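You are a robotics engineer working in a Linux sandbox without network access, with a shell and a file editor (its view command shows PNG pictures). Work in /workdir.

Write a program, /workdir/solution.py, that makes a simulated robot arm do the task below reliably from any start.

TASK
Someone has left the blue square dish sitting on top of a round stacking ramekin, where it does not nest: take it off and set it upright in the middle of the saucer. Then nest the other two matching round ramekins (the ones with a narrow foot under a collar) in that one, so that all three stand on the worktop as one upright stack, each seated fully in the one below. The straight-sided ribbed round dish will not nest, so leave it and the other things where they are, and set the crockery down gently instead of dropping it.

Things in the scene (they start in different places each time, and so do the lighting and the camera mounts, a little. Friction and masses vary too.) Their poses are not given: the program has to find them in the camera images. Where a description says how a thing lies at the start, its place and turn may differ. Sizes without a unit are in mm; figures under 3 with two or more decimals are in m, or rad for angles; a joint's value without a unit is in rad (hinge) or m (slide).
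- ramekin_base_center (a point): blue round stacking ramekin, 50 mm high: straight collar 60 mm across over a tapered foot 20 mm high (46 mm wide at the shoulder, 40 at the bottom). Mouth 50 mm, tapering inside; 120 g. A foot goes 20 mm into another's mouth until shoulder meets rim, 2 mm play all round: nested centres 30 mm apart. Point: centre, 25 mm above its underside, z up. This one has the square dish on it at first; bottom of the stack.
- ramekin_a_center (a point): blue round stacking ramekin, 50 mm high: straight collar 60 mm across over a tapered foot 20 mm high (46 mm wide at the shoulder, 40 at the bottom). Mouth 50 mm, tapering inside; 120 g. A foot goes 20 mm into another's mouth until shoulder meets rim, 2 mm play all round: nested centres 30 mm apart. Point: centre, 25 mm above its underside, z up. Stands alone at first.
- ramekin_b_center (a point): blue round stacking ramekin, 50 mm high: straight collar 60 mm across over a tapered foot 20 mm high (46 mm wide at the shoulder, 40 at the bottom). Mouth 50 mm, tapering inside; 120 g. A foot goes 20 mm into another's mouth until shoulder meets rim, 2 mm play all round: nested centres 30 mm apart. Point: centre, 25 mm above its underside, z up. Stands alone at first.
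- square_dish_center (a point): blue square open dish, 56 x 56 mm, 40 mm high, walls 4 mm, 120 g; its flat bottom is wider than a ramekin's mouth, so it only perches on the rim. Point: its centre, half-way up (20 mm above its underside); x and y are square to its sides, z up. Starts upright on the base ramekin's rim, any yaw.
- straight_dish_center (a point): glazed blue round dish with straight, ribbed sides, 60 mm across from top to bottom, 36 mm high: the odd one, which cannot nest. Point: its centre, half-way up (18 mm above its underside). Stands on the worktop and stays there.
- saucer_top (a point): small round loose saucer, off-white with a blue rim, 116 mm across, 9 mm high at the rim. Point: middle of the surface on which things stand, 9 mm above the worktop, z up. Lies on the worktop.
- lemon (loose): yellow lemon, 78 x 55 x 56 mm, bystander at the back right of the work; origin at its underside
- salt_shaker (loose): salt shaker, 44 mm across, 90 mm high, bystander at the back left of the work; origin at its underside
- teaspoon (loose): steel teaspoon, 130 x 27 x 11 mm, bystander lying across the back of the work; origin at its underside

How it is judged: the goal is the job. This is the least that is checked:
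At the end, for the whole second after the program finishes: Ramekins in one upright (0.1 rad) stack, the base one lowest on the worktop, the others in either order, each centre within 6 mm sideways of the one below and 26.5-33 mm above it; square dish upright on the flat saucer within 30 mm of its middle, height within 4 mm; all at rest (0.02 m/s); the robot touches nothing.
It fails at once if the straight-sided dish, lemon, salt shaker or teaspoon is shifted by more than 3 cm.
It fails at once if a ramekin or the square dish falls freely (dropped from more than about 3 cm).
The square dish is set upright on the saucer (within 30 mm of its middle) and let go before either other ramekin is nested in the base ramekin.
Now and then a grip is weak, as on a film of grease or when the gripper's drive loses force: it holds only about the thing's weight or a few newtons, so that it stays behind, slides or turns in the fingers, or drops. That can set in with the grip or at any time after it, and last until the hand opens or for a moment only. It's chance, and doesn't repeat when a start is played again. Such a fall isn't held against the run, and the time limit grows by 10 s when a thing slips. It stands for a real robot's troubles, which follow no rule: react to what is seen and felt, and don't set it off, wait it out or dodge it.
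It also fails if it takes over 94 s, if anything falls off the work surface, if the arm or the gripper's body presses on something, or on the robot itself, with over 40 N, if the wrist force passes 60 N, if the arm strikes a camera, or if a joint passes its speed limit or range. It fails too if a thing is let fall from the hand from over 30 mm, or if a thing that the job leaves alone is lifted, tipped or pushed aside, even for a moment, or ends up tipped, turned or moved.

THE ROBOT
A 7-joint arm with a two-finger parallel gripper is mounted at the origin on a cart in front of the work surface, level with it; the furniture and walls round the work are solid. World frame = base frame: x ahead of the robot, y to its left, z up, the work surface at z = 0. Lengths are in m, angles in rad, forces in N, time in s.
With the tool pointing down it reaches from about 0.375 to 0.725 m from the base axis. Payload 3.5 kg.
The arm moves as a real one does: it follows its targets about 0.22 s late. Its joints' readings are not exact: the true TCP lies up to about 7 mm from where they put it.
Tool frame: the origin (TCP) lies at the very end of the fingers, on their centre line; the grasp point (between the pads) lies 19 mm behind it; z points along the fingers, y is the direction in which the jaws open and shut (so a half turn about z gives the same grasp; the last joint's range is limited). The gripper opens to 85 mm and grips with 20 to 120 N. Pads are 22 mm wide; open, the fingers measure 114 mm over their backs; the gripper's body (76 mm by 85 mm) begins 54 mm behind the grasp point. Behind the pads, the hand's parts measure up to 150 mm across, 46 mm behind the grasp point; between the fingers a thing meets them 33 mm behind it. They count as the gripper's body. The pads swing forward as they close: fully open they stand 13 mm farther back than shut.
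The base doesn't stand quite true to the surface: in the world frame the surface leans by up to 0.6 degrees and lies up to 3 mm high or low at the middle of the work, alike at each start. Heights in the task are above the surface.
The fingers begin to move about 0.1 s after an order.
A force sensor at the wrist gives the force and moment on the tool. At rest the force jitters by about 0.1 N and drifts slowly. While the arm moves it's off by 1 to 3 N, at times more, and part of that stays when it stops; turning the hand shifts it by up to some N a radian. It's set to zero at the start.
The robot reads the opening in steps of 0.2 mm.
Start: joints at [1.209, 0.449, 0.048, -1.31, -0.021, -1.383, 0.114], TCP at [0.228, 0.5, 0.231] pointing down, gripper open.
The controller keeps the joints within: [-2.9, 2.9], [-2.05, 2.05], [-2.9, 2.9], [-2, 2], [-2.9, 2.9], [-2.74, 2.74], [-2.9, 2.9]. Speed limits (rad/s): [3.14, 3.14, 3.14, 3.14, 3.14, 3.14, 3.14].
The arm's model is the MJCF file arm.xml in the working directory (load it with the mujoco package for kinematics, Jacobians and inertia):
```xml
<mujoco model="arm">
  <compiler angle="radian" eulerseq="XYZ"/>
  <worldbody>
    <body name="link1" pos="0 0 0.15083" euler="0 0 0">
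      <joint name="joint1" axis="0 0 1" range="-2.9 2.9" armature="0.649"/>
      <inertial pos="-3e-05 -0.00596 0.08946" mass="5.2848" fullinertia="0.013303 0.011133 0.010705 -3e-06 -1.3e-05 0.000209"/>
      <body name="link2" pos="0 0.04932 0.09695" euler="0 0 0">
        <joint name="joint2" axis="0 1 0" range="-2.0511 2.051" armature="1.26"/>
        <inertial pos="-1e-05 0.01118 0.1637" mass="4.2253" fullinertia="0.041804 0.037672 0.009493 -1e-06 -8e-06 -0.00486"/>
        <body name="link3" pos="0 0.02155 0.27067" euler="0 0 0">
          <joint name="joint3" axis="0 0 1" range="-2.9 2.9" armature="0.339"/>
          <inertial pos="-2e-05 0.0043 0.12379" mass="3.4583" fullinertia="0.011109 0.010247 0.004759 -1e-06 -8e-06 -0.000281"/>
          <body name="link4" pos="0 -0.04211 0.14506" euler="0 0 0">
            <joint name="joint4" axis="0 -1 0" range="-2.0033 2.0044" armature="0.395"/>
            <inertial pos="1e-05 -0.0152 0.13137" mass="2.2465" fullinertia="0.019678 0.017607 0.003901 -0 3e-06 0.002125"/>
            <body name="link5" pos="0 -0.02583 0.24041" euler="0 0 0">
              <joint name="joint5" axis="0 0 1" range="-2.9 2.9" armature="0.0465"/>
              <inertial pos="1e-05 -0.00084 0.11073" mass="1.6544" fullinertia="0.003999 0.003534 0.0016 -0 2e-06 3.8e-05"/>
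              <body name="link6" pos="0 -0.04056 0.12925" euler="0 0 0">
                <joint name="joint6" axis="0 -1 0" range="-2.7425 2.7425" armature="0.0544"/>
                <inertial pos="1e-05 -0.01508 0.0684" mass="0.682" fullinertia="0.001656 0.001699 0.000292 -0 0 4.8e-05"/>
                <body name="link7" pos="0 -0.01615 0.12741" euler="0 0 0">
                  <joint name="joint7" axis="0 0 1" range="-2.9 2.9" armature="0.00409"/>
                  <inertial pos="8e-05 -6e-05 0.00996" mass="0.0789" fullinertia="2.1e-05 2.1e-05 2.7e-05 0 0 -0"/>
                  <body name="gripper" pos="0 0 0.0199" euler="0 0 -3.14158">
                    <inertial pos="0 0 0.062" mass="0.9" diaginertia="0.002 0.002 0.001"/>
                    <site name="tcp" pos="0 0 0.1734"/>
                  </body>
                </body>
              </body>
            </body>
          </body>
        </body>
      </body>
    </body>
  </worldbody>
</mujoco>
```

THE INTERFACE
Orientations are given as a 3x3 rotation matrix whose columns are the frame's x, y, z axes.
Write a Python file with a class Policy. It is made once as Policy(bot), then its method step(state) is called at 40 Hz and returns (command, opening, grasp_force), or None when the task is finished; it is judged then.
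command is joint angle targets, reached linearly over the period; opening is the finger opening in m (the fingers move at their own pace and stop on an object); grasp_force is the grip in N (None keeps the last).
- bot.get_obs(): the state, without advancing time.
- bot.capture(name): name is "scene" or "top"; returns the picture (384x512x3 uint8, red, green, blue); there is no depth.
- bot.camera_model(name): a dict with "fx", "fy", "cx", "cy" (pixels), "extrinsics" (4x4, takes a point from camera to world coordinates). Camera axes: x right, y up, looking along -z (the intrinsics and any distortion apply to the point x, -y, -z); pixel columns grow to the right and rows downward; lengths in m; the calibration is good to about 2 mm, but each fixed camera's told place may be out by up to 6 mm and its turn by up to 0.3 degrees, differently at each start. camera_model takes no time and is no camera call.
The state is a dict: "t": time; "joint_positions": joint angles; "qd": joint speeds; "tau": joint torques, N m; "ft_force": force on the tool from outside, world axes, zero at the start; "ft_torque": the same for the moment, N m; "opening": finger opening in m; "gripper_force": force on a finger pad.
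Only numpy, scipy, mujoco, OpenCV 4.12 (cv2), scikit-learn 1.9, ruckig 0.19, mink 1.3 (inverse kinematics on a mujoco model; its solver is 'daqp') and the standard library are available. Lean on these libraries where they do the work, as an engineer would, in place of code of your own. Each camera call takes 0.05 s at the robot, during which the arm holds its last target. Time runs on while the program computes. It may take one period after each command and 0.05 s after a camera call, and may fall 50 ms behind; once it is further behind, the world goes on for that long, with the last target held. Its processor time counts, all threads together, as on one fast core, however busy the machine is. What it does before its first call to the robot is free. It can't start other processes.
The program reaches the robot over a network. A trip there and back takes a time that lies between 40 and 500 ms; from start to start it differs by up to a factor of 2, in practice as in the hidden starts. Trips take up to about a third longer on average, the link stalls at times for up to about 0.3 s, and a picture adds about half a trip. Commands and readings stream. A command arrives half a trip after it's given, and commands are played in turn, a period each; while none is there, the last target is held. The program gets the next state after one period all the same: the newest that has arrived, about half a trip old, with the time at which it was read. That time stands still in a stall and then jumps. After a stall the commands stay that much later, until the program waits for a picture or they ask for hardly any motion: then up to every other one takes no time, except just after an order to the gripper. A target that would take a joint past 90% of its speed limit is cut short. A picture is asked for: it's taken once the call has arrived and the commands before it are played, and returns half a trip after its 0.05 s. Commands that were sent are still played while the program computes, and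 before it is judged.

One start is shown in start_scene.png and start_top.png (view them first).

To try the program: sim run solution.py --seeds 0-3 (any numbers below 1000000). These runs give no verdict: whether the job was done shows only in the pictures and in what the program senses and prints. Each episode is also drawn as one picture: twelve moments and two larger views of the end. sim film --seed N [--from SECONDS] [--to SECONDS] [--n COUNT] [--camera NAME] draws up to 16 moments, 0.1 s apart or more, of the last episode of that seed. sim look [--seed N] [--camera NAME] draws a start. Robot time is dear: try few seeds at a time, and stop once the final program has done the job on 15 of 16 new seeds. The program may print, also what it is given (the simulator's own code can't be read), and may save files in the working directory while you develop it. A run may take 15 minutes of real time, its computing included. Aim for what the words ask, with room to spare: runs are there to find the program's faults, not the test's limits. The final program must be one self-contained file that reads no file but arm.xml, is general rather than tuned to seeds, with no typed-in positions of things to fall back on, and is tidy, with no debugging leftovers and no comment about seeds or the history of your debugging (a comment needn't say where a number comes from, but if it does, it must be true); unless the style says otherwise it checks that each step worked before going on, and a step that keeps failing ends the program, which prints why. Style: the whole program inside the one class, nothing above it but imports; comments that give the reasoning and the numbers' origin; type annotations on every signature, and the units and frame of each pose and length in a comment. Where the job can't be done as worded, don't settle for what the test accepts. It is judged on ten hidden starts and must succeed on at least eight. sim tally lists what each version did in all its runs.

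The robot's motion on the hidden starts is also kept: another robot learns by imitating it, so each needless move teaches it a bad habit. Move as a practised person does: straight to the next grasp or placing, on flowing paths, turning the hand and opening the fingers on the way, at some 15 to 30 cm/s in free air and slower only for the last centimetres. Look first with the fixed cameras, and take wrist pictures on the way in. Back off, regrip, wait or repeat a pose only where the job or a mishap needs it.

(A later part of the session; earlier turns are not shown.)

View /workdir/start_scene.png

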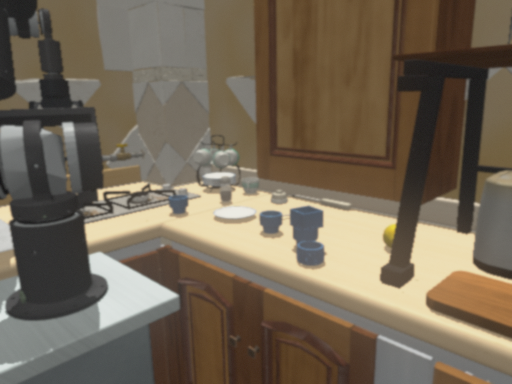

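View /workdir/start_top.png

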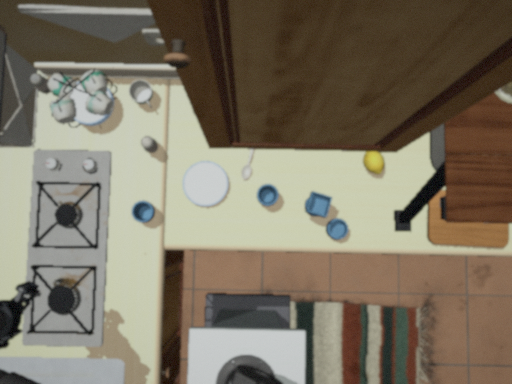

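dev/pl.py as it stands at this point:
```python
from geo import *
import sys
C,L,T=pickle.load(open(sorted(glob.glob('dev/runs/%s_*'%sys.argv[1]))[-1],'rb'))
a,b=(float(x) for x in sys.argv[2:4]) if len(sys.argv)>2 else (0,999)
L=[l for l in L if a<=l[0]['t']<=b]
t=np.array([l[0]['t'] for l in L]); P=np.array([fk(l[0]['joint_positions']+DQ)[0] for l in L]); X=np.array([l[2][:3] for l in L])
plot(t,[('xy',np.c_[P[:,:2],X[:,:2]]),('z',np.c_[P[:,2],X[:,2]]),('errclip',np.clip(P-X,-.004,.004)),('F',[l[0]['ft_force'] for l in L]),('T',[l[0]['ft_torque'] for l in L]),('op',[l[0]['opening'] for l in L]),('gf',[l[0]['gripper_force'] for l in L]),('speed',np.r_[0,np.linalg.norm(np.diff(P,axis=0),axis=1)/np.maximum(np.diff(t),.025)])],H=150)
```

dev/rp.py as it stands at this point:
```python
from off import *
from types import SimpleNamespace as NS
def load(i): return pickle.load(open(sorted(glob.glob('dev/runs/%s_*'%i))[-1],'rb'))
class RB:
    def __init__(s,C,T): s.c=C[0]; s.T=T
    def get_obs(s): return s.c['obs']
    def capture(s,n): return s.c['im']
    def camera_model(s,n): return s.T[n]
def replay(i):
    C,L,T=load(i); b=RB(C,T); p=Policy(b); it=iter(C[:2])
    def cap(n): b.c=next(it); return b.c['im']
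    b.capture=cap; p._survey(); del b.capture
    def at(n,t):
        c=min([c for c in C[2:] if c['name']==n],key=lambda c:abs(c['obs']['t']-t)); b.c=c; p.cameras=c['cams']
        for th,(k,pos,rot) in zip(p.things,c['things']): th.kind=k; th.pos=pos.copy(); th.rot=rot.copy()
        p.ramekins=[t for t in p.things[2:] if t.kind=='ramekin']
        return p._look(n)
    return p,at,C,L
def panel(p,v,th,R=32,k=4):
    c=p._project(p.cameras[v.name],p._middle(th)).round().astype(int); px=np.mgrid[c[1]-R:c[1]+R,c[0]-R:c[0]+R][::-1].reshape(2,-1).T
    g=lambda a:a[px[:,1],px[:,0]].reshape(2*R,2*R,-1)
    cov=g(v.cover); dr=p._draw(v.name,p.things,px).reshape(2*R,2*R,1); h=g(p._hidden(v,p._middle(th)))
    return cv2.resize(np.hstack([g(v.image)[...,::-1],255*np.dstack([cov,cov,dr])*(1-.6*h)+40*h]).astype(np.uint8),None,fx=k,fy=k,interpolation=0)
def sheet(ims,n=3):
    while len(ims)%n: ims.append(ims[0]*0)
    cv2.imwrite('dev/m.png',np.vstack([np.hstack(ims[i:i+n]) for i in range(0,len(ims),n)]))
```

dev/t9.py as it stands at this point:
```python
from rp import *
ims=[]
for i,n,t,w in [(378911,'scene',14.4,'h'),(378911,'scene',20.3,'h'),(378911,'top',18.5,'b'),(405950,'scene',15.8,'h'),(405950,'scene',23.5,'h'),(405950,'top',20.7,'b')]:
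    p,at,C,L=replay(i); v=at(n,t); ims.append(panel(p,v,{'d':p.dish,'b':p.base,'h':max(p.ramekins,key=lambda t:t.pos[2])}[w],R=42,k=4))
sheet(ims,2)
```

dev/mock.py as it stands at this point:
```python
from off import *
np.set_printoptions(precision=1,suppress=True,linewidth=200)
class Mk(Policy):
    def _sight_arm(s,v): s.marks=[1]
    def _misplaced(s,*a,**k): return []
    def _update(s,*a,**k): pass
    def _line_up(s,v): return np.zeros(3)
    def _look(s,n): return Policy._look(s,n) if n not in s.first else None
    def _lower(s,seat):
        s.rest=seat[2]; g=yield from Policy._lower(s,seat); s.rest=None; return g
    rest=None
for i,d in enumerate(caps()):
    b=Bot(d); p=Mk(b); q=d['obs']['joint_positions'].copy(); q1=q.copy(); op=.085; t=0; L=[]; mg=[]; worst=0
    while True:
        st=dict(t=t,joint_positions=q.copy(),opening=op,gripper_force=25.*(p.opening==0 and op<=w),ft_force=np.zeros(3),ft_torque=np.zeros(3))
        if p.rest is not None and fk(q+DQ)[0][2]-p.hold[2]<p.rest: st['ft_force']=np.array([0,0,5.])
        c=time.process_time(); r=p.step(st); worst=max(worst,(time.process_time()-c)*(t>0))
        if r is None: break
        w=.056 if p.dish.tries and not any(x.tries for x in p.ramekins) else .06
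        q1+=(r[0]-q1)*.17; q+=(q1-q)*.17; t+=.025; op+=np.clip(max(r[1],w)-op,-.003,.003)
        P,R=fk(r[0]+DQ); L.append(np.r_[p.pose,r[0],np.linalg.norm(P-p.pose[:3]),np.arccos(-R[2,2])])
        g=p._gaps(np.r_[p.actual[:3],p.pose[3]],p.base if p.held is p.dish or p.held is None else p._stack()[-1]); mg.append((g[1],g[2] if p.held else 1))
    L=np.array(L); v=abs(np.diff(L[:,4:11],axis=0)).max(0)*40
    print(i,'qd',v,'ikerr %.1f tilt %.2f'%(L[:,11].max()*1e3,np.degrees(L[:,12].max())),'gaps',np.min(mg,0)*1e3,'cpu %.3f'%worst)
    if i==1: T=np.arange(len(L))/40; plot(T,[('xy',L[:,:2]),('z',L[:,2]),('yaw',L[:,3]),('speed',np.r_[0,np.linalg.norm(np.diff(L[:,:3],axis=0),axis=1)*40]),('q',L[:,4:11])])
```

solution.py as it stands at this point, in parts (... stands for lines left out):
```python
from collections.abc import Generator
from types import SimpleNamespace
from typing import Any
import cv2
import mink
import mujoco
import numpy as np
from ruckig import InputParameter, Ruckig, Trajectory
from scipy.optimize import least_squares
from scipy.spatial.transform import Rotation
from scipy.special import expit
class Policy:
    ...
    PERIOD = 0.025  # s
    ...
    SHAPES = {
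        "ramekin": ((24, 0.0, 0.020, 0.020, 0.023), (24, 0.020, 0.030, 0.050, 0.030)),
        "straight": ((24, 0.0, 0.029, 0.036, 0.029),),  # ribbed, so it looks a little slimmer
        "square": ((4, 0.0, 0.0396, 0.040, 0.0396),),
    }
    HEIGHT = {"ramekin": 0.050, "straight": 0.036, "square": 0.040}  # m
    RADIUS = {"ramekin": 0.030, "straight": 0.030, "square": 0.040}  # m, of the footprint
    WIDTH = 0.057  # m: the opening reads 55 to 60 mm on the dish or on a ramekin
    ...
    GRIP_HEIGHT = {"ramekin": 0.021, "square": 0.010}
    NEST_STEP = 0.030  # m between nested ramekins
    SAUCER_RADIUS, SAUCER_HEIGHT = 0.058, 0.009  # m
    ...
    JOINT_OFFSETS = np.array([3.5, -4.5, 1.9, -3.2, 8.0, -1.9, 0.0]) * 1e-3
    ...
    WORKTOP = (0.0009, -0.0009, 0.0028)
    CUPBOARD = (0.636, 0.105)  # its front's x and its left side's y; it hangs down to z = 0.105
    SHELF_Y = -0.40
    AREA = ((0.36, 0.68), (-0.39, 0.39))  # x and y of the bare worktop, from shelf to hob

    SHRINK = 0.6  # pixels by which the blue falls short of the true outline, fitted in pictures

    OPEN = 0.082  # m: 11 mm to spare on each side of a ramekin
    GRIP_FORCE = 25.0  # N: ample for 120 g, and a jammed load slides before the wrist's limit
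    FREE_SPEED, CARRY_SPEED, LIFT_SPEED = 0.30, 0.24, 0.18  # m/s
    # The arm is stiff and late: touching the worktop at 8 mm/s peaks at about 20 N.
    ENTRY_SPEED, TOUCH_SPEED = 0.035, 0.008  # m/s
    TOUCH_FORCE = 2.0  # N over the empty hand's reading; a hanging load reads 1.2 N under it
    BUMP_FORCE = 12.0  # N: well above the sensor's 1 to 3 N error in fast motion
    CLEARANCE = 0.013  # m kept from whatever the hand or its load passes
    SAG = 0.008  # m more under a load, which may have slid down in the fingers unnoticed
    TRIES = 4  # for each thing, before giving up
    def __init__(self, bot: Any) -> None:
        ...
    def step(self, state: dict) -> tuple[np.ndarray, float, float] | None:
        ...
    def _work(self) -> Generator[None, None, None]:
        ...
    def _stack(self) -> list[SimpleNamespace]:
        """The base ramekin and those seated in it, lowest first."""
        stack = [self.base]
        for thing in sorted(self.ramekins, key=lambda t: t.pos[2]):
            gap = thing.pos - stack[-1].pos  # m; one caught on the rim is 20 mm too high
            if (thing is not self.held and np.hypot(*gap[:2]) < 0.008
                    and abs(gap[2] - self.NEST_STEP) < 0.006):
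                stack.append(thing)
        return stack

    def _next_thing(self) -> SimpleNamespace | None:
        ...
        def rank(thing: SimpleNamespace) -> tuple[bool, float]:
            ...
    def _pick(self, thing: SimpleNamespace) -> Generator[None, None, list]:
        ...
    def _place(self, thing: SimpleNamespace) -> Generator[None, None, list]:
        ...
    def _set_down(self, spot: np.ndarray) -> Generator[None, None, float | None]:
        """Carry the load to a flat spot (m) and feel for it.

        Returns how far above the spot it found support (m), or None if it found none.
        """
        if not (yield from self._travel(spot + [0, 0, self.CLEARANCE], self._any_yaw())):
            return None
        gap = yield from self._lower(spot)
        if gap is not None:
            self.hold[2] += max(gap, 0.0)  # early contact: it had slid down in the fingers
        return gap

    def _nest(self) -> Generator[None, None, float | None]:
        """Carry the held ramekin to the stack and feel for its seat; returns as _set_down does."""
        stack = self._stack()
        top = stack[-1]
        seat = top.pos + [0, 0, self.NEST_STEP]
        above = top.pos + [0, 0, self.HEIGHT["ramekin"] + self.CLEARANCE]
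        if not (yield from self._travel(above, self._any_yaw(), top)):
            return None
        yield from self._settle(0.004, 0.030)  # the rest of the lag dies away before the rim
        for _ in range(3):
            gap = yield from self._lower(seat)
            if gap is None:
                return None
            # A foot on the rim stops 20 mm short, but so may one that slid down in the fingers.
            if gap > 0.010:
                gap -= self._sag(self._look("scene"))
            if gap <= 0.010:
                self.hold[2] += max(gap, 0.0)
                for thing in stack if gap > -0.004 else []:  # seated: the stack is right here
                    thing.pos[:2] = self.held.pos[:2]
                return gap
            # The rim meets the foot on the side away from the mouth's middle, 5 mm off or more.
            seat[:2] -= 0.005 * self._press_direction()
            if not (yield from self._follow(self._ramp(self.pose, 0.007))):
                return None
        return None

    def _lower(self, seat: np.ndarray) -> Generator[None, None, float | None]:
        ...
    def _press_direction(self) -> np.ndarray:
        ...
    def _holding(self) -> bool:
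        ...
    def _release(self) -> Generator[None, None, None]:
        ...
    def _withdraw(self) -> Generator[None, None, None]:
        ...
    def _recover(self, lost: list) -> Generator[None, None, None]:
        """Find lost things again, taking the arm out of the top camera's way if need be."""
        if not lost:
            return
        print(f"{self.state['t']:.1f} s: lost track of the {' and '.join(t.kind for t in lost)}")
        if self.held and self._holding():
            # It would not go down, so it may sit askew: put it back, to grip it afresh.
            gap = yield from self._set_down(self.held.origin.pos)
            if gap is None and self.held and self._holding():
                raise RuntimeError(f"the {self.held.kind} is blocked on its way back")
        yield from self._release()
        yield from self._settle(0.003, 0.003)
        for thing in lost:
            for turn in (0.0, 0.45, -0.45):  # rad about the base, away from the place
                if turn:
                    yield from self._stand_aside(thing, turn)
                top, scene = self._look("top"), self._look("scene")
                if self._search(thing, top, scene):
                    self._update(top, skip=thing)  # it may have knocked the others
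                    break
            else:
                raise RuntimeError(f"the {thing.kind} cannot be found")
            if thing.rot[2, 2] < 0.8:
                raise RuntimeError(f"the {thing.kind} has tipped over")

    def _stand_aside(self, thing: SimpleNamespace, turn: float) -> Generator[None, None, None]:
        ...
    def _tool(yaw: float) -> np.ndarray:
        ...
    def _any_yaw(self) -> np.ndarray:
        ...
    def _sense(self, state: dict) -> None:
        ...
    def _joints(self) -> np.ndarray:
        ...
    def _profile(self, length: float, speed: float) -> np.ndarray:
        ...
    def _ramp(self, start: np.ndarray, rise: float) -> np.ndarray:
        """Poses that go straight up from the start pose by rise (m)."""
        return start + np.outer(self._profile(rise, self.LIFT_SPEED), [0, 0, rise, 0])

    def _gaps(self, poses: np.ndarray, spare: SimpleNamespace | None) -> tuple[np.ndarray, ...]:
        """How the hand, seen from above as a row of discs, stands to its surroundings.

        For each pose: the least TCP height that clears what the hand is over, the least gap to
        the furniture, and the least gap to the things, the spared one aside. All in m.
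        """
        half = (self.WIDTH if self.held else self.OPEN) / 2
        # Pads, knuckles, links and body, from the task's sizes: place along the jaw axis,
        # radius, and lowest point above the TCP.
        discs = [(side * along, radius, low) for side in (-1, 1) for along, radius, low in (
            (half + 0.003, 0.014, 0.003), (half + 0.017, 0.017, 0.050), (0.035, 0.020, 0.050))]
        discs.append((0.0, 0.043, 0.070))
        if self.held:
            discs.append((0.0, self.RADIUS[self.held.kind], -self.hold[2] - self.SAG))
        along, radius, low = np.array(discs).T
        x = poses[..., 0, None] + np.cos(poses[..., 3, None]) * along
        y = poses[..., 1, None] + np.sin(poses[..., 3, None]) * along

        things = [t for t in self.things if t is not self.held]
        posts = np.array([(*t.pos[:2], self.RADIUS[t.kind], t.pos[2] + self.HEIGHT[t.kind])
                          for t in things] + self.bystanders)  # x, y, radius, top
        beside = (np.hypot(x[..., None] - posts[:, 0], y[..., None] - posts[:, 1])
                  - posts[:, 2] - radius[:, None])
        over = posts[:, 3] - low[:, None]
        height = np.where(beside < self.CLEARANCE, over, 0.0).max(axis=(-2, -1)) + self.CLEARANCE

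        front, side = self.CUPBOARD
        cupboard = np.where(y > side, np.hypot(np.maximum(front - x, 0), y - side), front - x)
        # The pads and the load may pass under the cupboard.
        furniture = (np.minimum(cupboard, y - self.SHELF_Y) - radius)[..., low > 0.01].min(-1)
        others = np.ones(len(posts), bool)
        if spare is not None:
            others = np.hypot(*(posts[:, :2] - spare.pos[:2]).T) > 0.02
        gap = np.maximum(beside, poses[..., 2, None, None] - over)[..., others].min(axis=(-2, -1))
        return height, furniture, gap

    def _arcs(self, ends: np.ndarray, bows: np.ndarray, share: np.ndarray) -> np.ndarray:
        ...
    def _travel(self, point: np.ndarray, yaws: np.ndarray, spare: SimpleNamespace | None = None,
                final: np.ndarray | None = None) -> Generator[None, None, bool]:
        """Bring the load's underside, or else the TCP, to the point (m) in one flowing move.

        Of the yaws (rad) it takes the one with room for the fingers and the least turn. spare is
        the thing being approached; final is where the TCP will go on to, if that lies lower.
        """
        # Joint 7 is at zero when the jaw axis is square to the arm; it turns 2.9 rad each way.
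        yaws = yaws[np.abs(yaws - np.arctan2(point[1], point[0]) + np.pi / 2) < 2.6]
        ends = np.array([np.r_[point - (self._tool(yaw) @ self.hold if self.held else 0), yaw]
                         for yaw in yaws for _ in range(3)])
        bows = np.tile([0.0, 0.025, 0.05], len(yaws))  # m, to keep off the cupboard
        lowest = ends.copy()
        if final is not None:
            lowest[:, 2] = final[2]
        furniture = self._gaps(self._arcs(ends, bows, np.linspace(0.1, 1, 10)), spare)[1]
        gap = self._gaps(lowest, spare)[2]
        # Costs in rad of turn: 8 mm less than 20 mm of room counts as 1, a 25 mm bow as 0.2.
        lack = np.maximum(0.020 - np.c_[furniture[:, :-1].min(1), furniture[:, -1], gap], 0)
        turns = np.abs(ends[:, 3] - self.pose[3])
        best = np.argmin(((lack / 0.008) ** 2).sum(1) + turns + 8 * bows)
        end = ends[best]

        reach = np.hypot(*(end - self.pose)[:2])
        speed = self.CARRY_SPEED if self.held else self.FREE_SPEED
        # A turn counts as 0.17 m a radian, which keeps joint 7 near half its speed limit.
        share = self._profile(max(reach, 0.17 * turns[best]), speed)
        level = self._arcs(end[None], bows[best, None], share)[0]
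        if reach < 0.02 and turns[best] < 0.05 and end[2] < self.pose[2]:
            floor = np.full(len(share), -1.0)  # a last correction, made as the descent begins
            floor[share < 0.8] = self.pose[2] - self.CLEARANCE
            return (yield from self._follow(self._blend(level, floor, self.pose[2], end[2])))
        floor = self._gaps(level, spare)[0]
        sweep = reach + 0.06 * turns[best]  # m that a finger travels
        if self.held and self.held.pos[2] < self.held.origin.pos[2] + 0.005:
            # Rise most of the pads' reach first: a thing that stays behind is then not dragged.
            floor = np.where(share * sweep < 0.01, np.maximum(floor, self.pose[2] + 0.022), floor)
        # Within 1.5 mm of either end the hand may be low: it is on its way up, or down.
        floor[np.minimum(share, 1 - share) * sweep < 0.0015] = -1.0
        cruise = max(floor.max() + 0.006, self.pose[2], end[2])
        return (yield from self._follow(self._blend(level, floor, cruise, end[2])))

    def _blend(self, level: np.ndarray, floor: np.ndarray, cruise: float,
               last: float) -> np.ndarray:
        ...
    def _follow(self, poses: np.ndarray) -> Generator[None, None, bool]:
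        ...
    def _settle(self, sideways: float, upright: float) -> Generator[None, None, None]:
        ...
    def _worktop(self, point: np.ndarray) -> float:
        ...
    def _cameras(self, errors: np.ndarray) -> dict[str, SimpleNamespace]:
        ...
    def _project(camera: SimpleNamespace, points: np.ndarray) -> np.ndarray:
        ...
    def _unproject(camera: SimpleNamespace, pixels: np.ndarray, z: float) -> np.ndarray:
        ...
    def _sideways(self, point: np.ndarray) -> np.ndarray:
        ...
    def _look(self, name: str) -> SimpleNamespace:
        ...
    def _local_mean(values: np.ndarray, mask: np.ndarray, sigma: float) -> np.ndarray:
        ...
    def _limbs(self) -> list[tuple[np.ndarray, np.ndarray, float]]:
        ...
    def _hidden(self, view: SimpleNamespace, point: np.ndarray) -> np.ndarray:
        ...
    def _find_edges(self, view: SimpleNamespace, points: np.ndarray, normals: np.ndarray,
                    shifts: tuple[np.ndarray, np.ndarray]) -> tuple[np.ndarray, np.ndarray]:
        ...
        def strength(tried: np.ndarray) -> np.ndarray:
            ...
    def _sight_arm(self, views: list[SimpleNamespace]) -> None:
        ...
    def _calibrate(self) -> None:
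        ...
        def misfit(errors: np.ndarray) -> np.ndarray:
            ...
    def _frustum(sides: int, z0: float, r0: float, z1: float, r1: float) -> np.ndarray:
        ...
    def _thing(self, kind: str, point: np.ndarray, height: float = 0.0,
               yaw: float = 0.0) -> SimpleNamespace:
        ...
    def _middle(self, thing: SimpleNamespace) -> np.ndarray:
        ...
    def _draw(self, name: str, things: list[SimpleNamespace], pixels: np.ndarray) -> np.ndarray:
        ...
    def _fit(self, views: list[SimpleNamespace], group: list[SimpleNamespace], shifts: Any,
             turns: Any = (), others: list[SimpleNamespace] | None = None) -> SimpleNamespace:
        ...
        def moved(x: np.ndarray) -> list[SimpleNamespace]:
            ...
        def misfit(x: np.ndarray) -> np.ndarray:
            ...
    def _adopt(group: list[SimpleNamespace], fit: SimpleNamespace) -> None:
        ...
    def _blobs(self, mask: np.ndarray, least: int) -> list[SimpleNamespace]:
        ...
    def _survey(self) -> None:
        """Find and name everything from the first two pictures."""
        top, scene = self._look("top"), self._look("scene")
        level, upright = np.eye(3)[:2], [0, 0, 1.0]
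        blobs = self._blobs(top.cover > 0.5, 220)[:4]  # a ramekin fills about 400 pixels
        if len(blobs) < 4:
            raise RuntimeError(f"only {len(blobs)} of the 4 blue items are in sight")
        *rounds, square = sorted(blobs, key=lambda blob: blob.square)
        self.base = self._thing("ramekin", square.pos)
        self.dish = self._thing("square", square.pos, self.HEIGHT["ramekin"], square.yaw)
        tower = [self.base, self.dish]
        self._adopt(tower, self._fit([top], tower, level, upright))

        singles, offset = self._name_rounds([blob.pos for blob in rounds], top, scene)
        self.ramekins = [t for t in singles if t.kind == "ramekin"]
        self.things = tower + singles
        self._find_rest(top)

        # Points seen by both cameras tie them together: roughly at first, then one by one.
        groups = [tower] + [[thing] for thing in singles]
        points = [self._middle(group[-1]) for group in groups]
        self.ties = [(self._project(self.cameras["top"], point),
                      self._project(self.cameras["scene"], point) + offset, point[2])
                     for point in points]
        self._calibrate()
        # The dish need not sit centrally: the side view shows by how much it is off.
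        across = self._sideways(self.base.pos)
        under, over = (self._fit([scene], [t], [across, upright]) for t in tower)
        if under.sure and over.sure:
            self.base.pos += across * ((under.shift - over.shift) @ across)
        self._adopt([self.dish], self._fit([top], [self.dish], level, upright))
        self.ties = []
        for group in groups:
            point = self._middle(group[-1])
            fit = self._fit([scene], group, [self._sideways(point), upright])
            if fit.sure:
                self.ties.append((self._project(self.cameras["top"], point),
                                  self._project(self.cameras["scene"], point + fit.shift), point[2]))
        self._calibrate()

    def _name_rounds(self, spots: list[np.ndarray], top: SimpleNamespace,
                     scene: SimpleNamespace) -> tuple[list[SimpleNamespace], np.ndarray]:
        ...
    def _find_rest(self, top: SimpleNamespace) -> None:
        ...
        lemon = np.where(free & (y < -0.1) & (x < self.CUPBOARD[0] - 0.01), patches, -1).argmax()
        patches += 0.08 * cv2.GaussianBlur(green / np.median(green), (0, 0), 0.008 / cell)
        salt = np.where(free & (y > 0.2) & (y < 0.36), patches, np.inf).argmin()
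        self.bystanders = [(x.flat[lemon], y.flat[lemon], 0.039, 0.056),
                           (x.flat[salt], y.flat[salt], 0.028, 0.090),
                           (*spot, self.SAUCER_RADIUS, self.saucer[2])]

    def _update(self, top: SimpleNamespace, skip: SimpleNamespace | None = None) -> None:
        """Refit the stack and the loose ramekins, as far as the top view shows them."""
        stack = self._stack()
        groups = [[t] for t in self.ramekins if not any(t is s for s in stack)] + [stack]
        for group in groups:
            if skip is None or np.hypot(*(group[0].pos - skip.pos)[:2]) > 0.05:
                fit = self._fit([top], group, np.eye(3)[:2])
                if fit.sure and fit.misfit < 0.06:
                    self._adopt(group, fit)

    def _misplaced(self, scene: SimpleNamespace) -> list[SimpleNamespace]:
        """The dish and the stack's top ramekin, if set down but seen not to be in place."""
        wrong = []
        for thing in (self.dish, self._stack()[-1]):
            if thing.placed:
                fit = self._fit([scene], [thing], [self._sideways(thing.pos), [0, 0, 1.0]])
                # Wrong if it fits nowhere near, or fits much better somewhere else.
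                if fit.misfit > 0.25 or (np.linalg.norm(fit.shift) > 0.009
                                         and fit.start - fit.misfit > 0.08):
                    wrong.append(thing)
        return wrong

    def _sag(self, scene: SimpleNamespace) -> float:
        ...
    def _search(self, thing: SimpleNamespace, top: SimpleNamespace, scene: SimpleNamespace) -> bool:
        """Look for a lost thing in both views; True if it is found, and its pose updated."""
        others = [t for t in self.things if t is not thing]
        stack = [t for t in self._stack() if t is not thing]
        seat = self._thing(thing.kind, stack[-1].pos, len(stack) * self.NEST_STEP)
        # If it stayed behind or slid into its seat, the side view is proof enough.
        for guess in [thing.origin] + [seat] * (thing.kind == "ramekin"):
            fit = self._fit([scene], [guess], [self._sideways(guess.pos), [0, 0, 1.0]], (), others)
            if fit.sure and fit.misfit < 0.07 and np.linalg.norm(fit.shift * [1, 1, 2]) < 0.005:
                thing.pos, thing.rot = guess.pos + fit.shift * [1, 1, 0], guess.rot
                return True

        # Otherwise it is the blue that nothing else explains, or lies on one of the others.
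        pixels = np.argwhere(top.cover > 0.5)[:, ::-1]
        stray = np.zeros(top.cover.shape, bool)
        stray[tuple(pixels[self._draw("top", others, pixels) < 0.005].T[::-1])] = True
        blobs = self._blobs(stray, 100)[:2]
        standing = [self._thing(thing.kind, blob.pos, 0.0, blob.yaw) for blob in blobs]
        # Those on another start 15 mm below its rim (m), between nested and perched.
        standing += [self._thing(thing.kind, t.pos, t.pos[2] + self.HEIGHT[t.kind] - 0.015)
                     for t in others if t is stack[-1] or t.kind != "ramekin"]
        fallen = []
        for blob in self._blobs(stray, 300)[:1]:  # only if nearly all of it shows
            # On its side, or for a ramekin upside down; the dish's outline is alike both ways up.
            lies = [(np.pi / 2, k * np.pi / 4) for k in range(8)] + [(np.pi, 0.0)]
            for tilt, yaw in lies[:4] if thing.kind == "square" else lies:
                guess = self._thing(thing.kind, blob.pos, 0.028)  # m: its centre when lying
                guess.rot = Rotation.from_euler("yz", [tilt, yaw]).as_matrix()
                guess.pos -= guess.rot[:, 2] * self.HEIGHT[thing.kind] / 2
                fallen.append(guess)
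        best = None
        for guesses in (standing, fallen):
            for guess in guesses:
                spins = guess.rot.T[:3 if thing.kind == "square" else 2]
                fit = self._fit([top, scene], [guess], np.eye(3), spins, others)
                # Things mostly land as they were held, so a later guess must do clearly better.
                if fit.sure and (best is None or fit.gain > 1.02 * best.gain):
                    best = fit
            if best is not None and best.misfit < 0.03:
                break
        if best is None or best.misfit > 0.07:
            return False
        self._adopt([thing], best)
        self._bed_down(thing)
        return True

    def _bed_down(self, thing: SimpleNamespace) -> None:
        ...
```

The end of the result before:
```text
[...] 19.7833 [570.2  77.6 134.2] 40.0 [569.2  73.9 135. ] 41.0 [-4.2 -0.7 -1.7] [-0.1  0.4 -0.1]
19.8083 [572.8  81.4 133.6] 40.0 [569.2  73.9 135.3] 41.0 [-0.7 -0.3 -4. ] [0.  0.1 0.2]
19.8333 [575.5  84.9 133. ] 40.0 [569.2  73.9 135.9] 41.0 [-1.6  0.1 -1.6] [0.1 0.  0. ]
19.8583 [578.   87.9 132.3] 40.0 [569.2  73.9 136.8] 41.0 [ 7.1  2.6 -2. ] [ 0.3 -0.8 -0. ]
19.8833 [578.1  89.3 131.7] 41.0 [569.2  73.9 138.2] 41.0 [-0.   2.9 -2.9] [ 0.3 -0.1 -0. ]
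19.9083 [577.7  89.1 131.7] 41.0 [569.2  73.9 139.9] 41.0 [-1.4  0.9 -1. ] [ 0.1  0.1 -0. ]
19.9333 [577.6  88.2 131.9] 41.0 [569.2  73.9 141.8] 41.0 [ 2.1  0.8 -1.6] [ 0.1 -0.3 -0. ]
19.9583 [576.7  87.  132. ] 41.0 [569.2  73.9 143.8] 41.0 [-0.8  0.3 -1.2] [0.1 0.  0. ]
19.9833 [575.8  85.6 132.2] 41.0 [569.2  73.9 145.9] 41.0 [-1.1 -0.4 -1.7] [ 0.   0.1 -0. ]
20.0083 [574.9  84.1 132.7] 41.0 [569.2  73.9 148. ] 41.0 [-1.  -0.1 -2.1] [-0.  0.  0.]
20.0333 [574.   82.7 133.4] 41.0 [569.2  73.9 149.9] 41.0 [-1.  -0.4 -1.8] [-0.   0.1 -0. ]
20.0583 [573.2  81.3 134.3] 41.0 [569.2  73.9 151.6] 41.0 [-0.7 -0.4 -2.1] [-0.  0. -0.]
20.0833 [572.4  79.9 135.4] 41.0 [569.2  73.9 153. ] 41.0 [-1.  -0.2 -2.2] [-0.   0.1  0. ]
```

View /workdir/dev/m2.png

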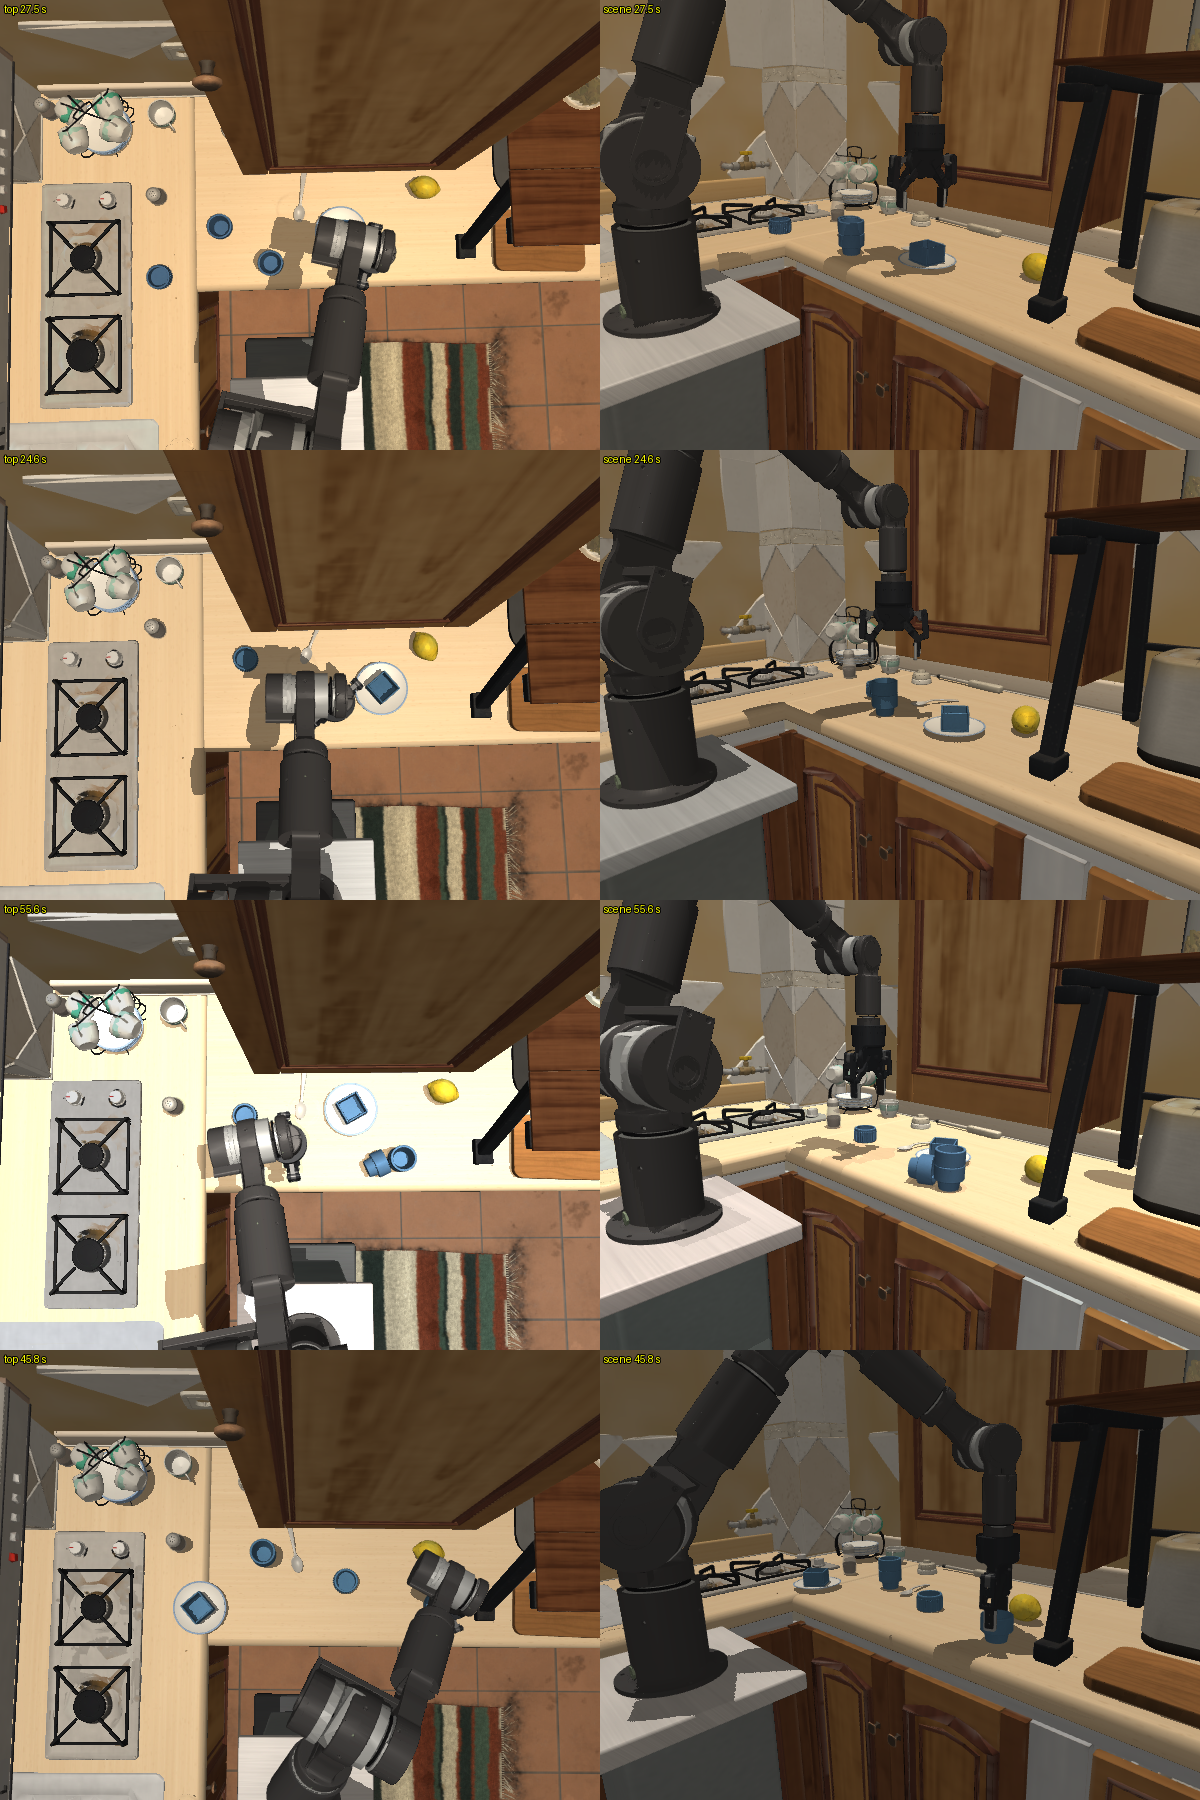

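```bash
cd /workdir; python dev/pl.py 393938 13 17; cp dev/m.png dev/m2.png; cat > dev/t9.py <<'E'
from rp import *
ims=[]
for i,ts in [(393938,(11.6,18.4,23.7)),(380988,(18.3,20.5)),(384749,(23.2,))]:
  for t in ts:
    p,at,C,L=replay(i)
    for n in('top','scene'):
        v=at(n,t); b=NS(kind='ramekin',pos=p.base.pos+[0,.05*(i==380988),0],rot=np.eye(3)); ims.append(panel(p,v,b,R=42,k=3))
sheet(ims,2)
E
python dev/t9.py
```

View /workdir/dev/m.png

View /workdir/dev/m2.png

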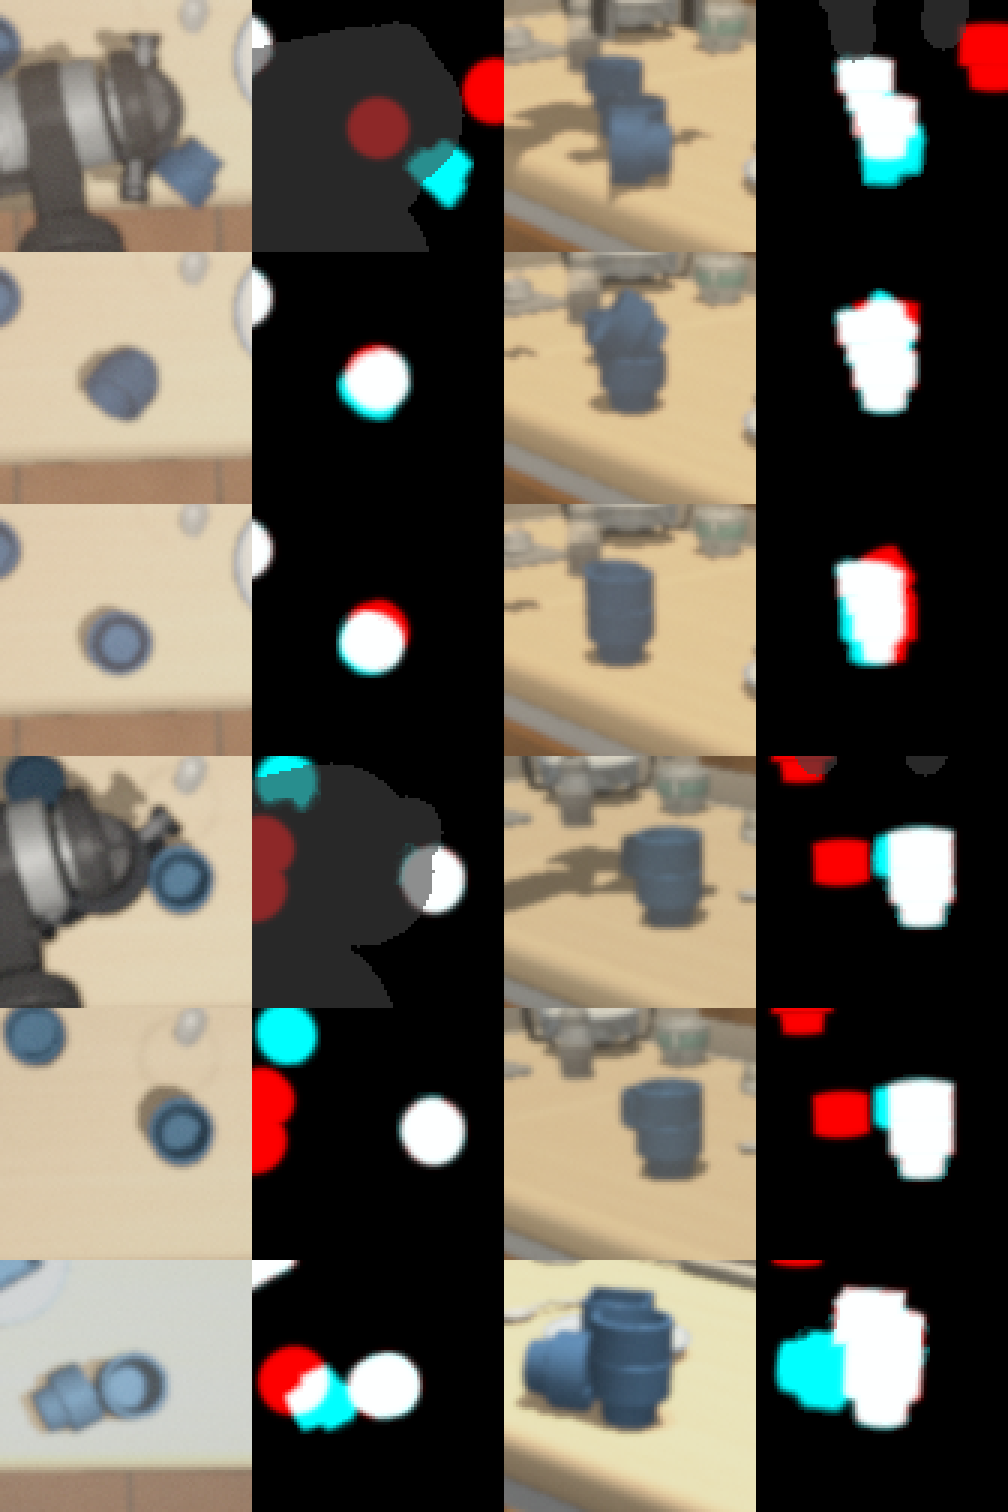

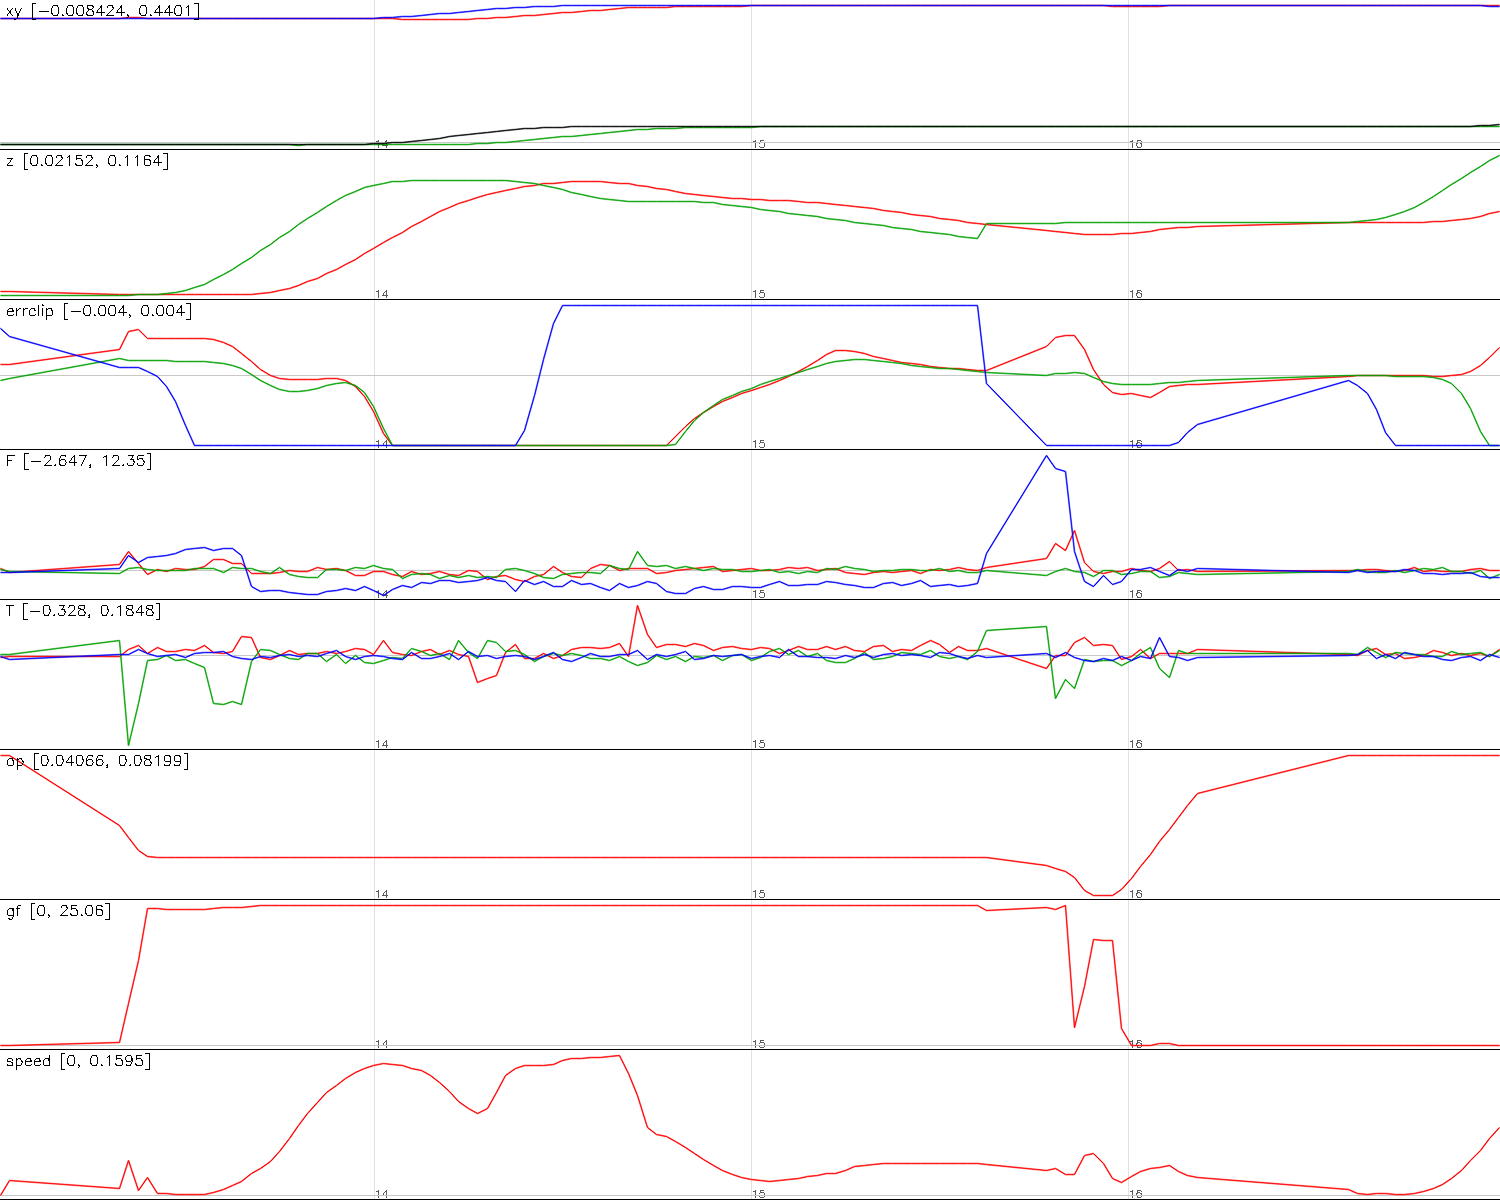

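```bash
cd /workdir; python - <<'E'
s=open('solution.py').read()
def rep(a,b,new):
    global s
    i=s.index(a); j=s.index(b,i) if b else len(s); s=s[:i]+new+s[j:]
def sub(a,b):
    global s
    assert a in s,a; s=s.replace(a,b)
sub("(half + 0.017, 0.017, 0.050), (0.035, 0.020, 0.050))]","(0.057, 0.020, 0.050), (0.035, 0.020, 0.050))]")
sub("radius, and lowest point above the TCP.","radius, and lowest point above the TCP. The knuckles stay wide as the fingers close.")
sub("- radius)[..., low > 0.01].min(-1)","- radius)[..., low > 0.01]")
sub('''the least gap to
        the furniture, and the least gap to the things, the spared one aside.''','''each disc's gap
        to the furniture, and the least gap to the things, the spared one aside.''')
rep("        furniture = self._gaps(self._arcs","        turns = np.abs",'''        furniture = self._gaps(self._arcs(ends, bows, np.linspace(0.1, 1, 25)), spare)[1]
        gap = self._gaps(lowest, spare)[2]
        # Costs in rad of turn: 8 mm less than 22 mm of room counts as 1, a 25 mm bow as 0.2.
        lack = np.maximum(0.022 - np.c_[furniture.min(1), furniture[:, -1], gap], 0)
''')
sub("FREE_SPEED, CARRY_SPEED, LIFT_SPEED = 0.30, 0.24, 0.18","FREE_SPEED, CARRY_SPEED, LIFT_SPEED = 0.30, 0.22, 0.18")
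sub('''            if not (yield from self._follow(self._ramp(self.pose, 0.007))):
                return None
''','''            if not (yield from self._follow(self._ramp(self.pose, 0.007))):
                return None
            yield from self._settle(0.003, 0.002)
''')
rep('''                self.hold[2] += max(gap, 0.0)
                for thing in stack''',"                return gap\n            # The rim",'''                if gap > -0.004:  # seated: so it is at the seat's height, and over the stack
                    self.hold[2] += gap
                    for thing in stack:
                        thing.pos[:2] = self.held.pos[:2]
''')
sub("abs(gap[2] - self.NEST_STEP) < 0.006","abs(gap[2] - self.NEST_STEP) < 0.003")
sub("# m; one caught on the rim is 20 mm too high","# m; one that is caught stands too high")
rep("    def _update","    def _misplaced",'''    def _update(self, top: SimpleNamespace, skip: SimpleNamespace | None = None) -> None:
        """Refit the stack and the loose ramekins, as far as the top view shows them.

        skip is a thing that is lost or being gripped.
        """
        stack = [t for t in self._stack() if t is not skip]
        groups = [[t] for t in self.ramekins if not any(t is s for s in stack + [skip])]
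        if skip is not self.dish:  # else the dish may still cover it
            groups.append(stack)
        for group in groups:
            others = [t for t in self.things if not any(t is s for s in group + [skip])]
            fit = self._fit([top], group, np.eye(3)[:2], (), others)
            if fit.sure and fit.misfit < 0.06:
                self._adopt(group, fit)

''')
sub('''                if self._search(thing, top, scene):
                    self._update(top, skip=thing)  # it may have knocked the others
''','''                self._update(top, skip=thing)  # it may have knocked the others
                if self._search(thing, top, scene):
''')
sub("self._blobs(stray, 300)[:1]:  # only if nearly all of it shows","blobs[:1]:")
sub("best.misfit < 0.03:","best.misfit < 0.015:")
sub("best.misfit > 0.07:","best.misfit > 0.03:")
sub('''                self.ties.append((self._project(self.cameras["top"], point),
                                  self._project(self.cameras["scene"], point + fit.shift), point[2]))''','''                seen = self._project(self.cameras["scene"], point + fit.shift)
                self.ties.append((self._project(self.cameras["top"], point), seen, point[2]))''')
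open('solution.py','w').write(s)
E
cat > dev/t14.py <<'E'
from rp import *
np.set_printoptions(precision=2,suppress=True,linewidth=200)
for i,ts,kind in [(393938,(11.6,18.4,23.7),0),(384749,(20.8,23.2),0),(382160,(12.3,14.6),0),(385914,(8.1,),1),(404874,(11.9,14,23.6),0),(405950,(11.9,),0)]:
  for t in ts:
    p,at,C,L=replay(i); top=at('top',t-.2); sc=at('scene',t)
    op=np.array([l[3] for l in L]); k=max(k for k in range(1,len(L)) if op[k]==0 and op[k-1]>0 and L[k][0]['t']<t); P=L[k][2][:3]
    kk=max(k for k in range(len(L)) if op[k]==0 and L[k][0]['t']<t)
    th=p.dish if kind else min(p.ramekins,key=lambda r:np.linalg.norm(r.pos-L[kk][2][:3])); th.origin=p._thing(th.kind,P,P[2]-p.GRIP_HEIGHT[th.kind])
    ms=[]; f=p._fit
    def g(*a,**k):
        r=f(*a,**k)
        if len(a[0])==2 and r.sure: ms.append(round(r.misfit,3))
        return r
    p._fit=g; c=time.process_time(); p._update(top,th); r=p._search(th,top,sc); print(i,t,r,th.pos*1e3,th.rot[:,2],'%.2f'%(time.process_time()-c),np.array(ms)*100)
E
export OMP_NUM_THREADS=1 OPENBLAS_NUM_THREADS=1; python dev/t14.py; sed -i 's/mg.append((g\[1\],/mg.append((g[1][:4].min(),g[1][-1],/' dev/mock.py; python dev/mock.py 2>&1 | grep qd
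```

```text
393938 11.6 True [415.42 -28.19  26.14] [-0.7   0.72  0.03] 0.33 [4.1 3.6 4.1 3.9 1.4 1.5 4.7 3.8 9.2 3.8]
393938 18.4 True [451.48  45.24  44.8 ] [-0.54  0.16  0.83] 0.11 [2.3]
393938 23.7 False [451.41  45.24  44.78] [-0.54  0.16  0.83] 0.11 []
384749 20.8 False [ 439.24 -136.71  102.9 ] [ 0. -0.  1.] 0.35 []
384749 23.2 True [ 413.76 -146.59   29.03] [ 0.44 -0.9  -0.04] 0.42 [3.  3.5 3.7 3.7 5.9 4.  6.3 1.  3.4 4.6]
382160 12.3 False [443.97 -17.92  68.05] [0. 0. 1.] 0.34 []
382160 14.6 True [438.3    7.89   0.53] [0. 0. 1.] 0.14 [0.3]
385914 8.1 True [447.98 -37.22   0.39] [0. 0. 1.] 0.07 [0.8]
404874 11.9 False [577.68 101.7   65.63] [0. 0. 1.] 0.10 []
404874 14 True [583.63  98.68  34.55] [-0.1   0.07  0.99] 0.09 [2.2]
404874 23.6 True [ 462.83 -306.87   -0.76] [0. 0. 1.] 0.01 []
405950 11.9 True [463.31   5.34   1.  ] [0. 0. 1.] 0.01 []
0 qd [0.9 0.6 0.2 0.7 0.1 0.4 0.8] ikerr 0.0 tilt nan gaps [25.7 36.6 -7.9] cpu 0.003
1 qd [0.6 0.5 0.2 0.8 0.1 0.6 1.2] ikerr 0.1 tilt nan gaps [ 8.8 11.9 -7.9] cpu 0.003
2 qd [0.7 0.5 0.2 0.6 0.1 0.4 0.7] ikerr 0.0 tilt nan gaps [37.  66.2 -7.9] cpu 0.003
3 qd [0.7 0.5 0.2 0.6 0.1 0.5 0.6] ikerr 0.0 tilt nan gaps [25.6 31.2 -7.9] cpu 0.003
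4 qd [0.6 0.5 0.2 0.7 0.1 0.5 0.6] ikerr 0.0 tilt nan gaps [40.4 44.6 -7.9] cpu 0.003
5 qd [0.7 0.5 0.2 0.6 0.1 0.5 0.6] ikerr 0.0 tilt nan gaps [39.  48.6 -7.9] cpu 0.003
6 qd [0.6 0.4 0.2 0.6 0.1 0.5 0.6] ikerr 0.0 tilt nan gaps [37.5 41.5 -7.9] cpu 0.003
7 qd [0.6 0.5 0.2 0.5 0.1 0.5 0.6] ikerr 0.0 tilt nan gaps [24.5 45.5 -7.9] cpu 0.004
8 qd [0.9 0.6 0.2 0.7 0.1 0.5 1.3] ikerr 0.0 tilt nan gaps [22.9 36.8 -7.9] cpu 0.003
9 qd [0.9 0.6 0.2 0.7 0.1 0.4 0.8] ikerr 0.0 tilt nan gaps [20.7 40.8 -7.9] cpu 0.003
10 qd [0.7 0.6 0.2 0.7 0.1 0.5 0.9] ikerr 0.0 tilt nan gaps [53.6 87.4 -7.9] cpu 0.003
11 qd [0.8 0.5 0.2 0.6 0.1 0.5 1. ] ikerr 0.1 tilt nan gaps [90.2 90.5 -7.9] cpu 0.003
12 qd [0.8 0.6 0.2 0.7 0.1 0.5 1.1] ikerr 0.0 tilt nan gaps [50.4 80.7 -7.9] cpu 0.003
13 qd [0.6 0.5 0.2 0.6 0.1 0.5 1.1] ikerr 0.0 tilt nan gaps [24.4 48.5 -7.9] cpu 0.003
```

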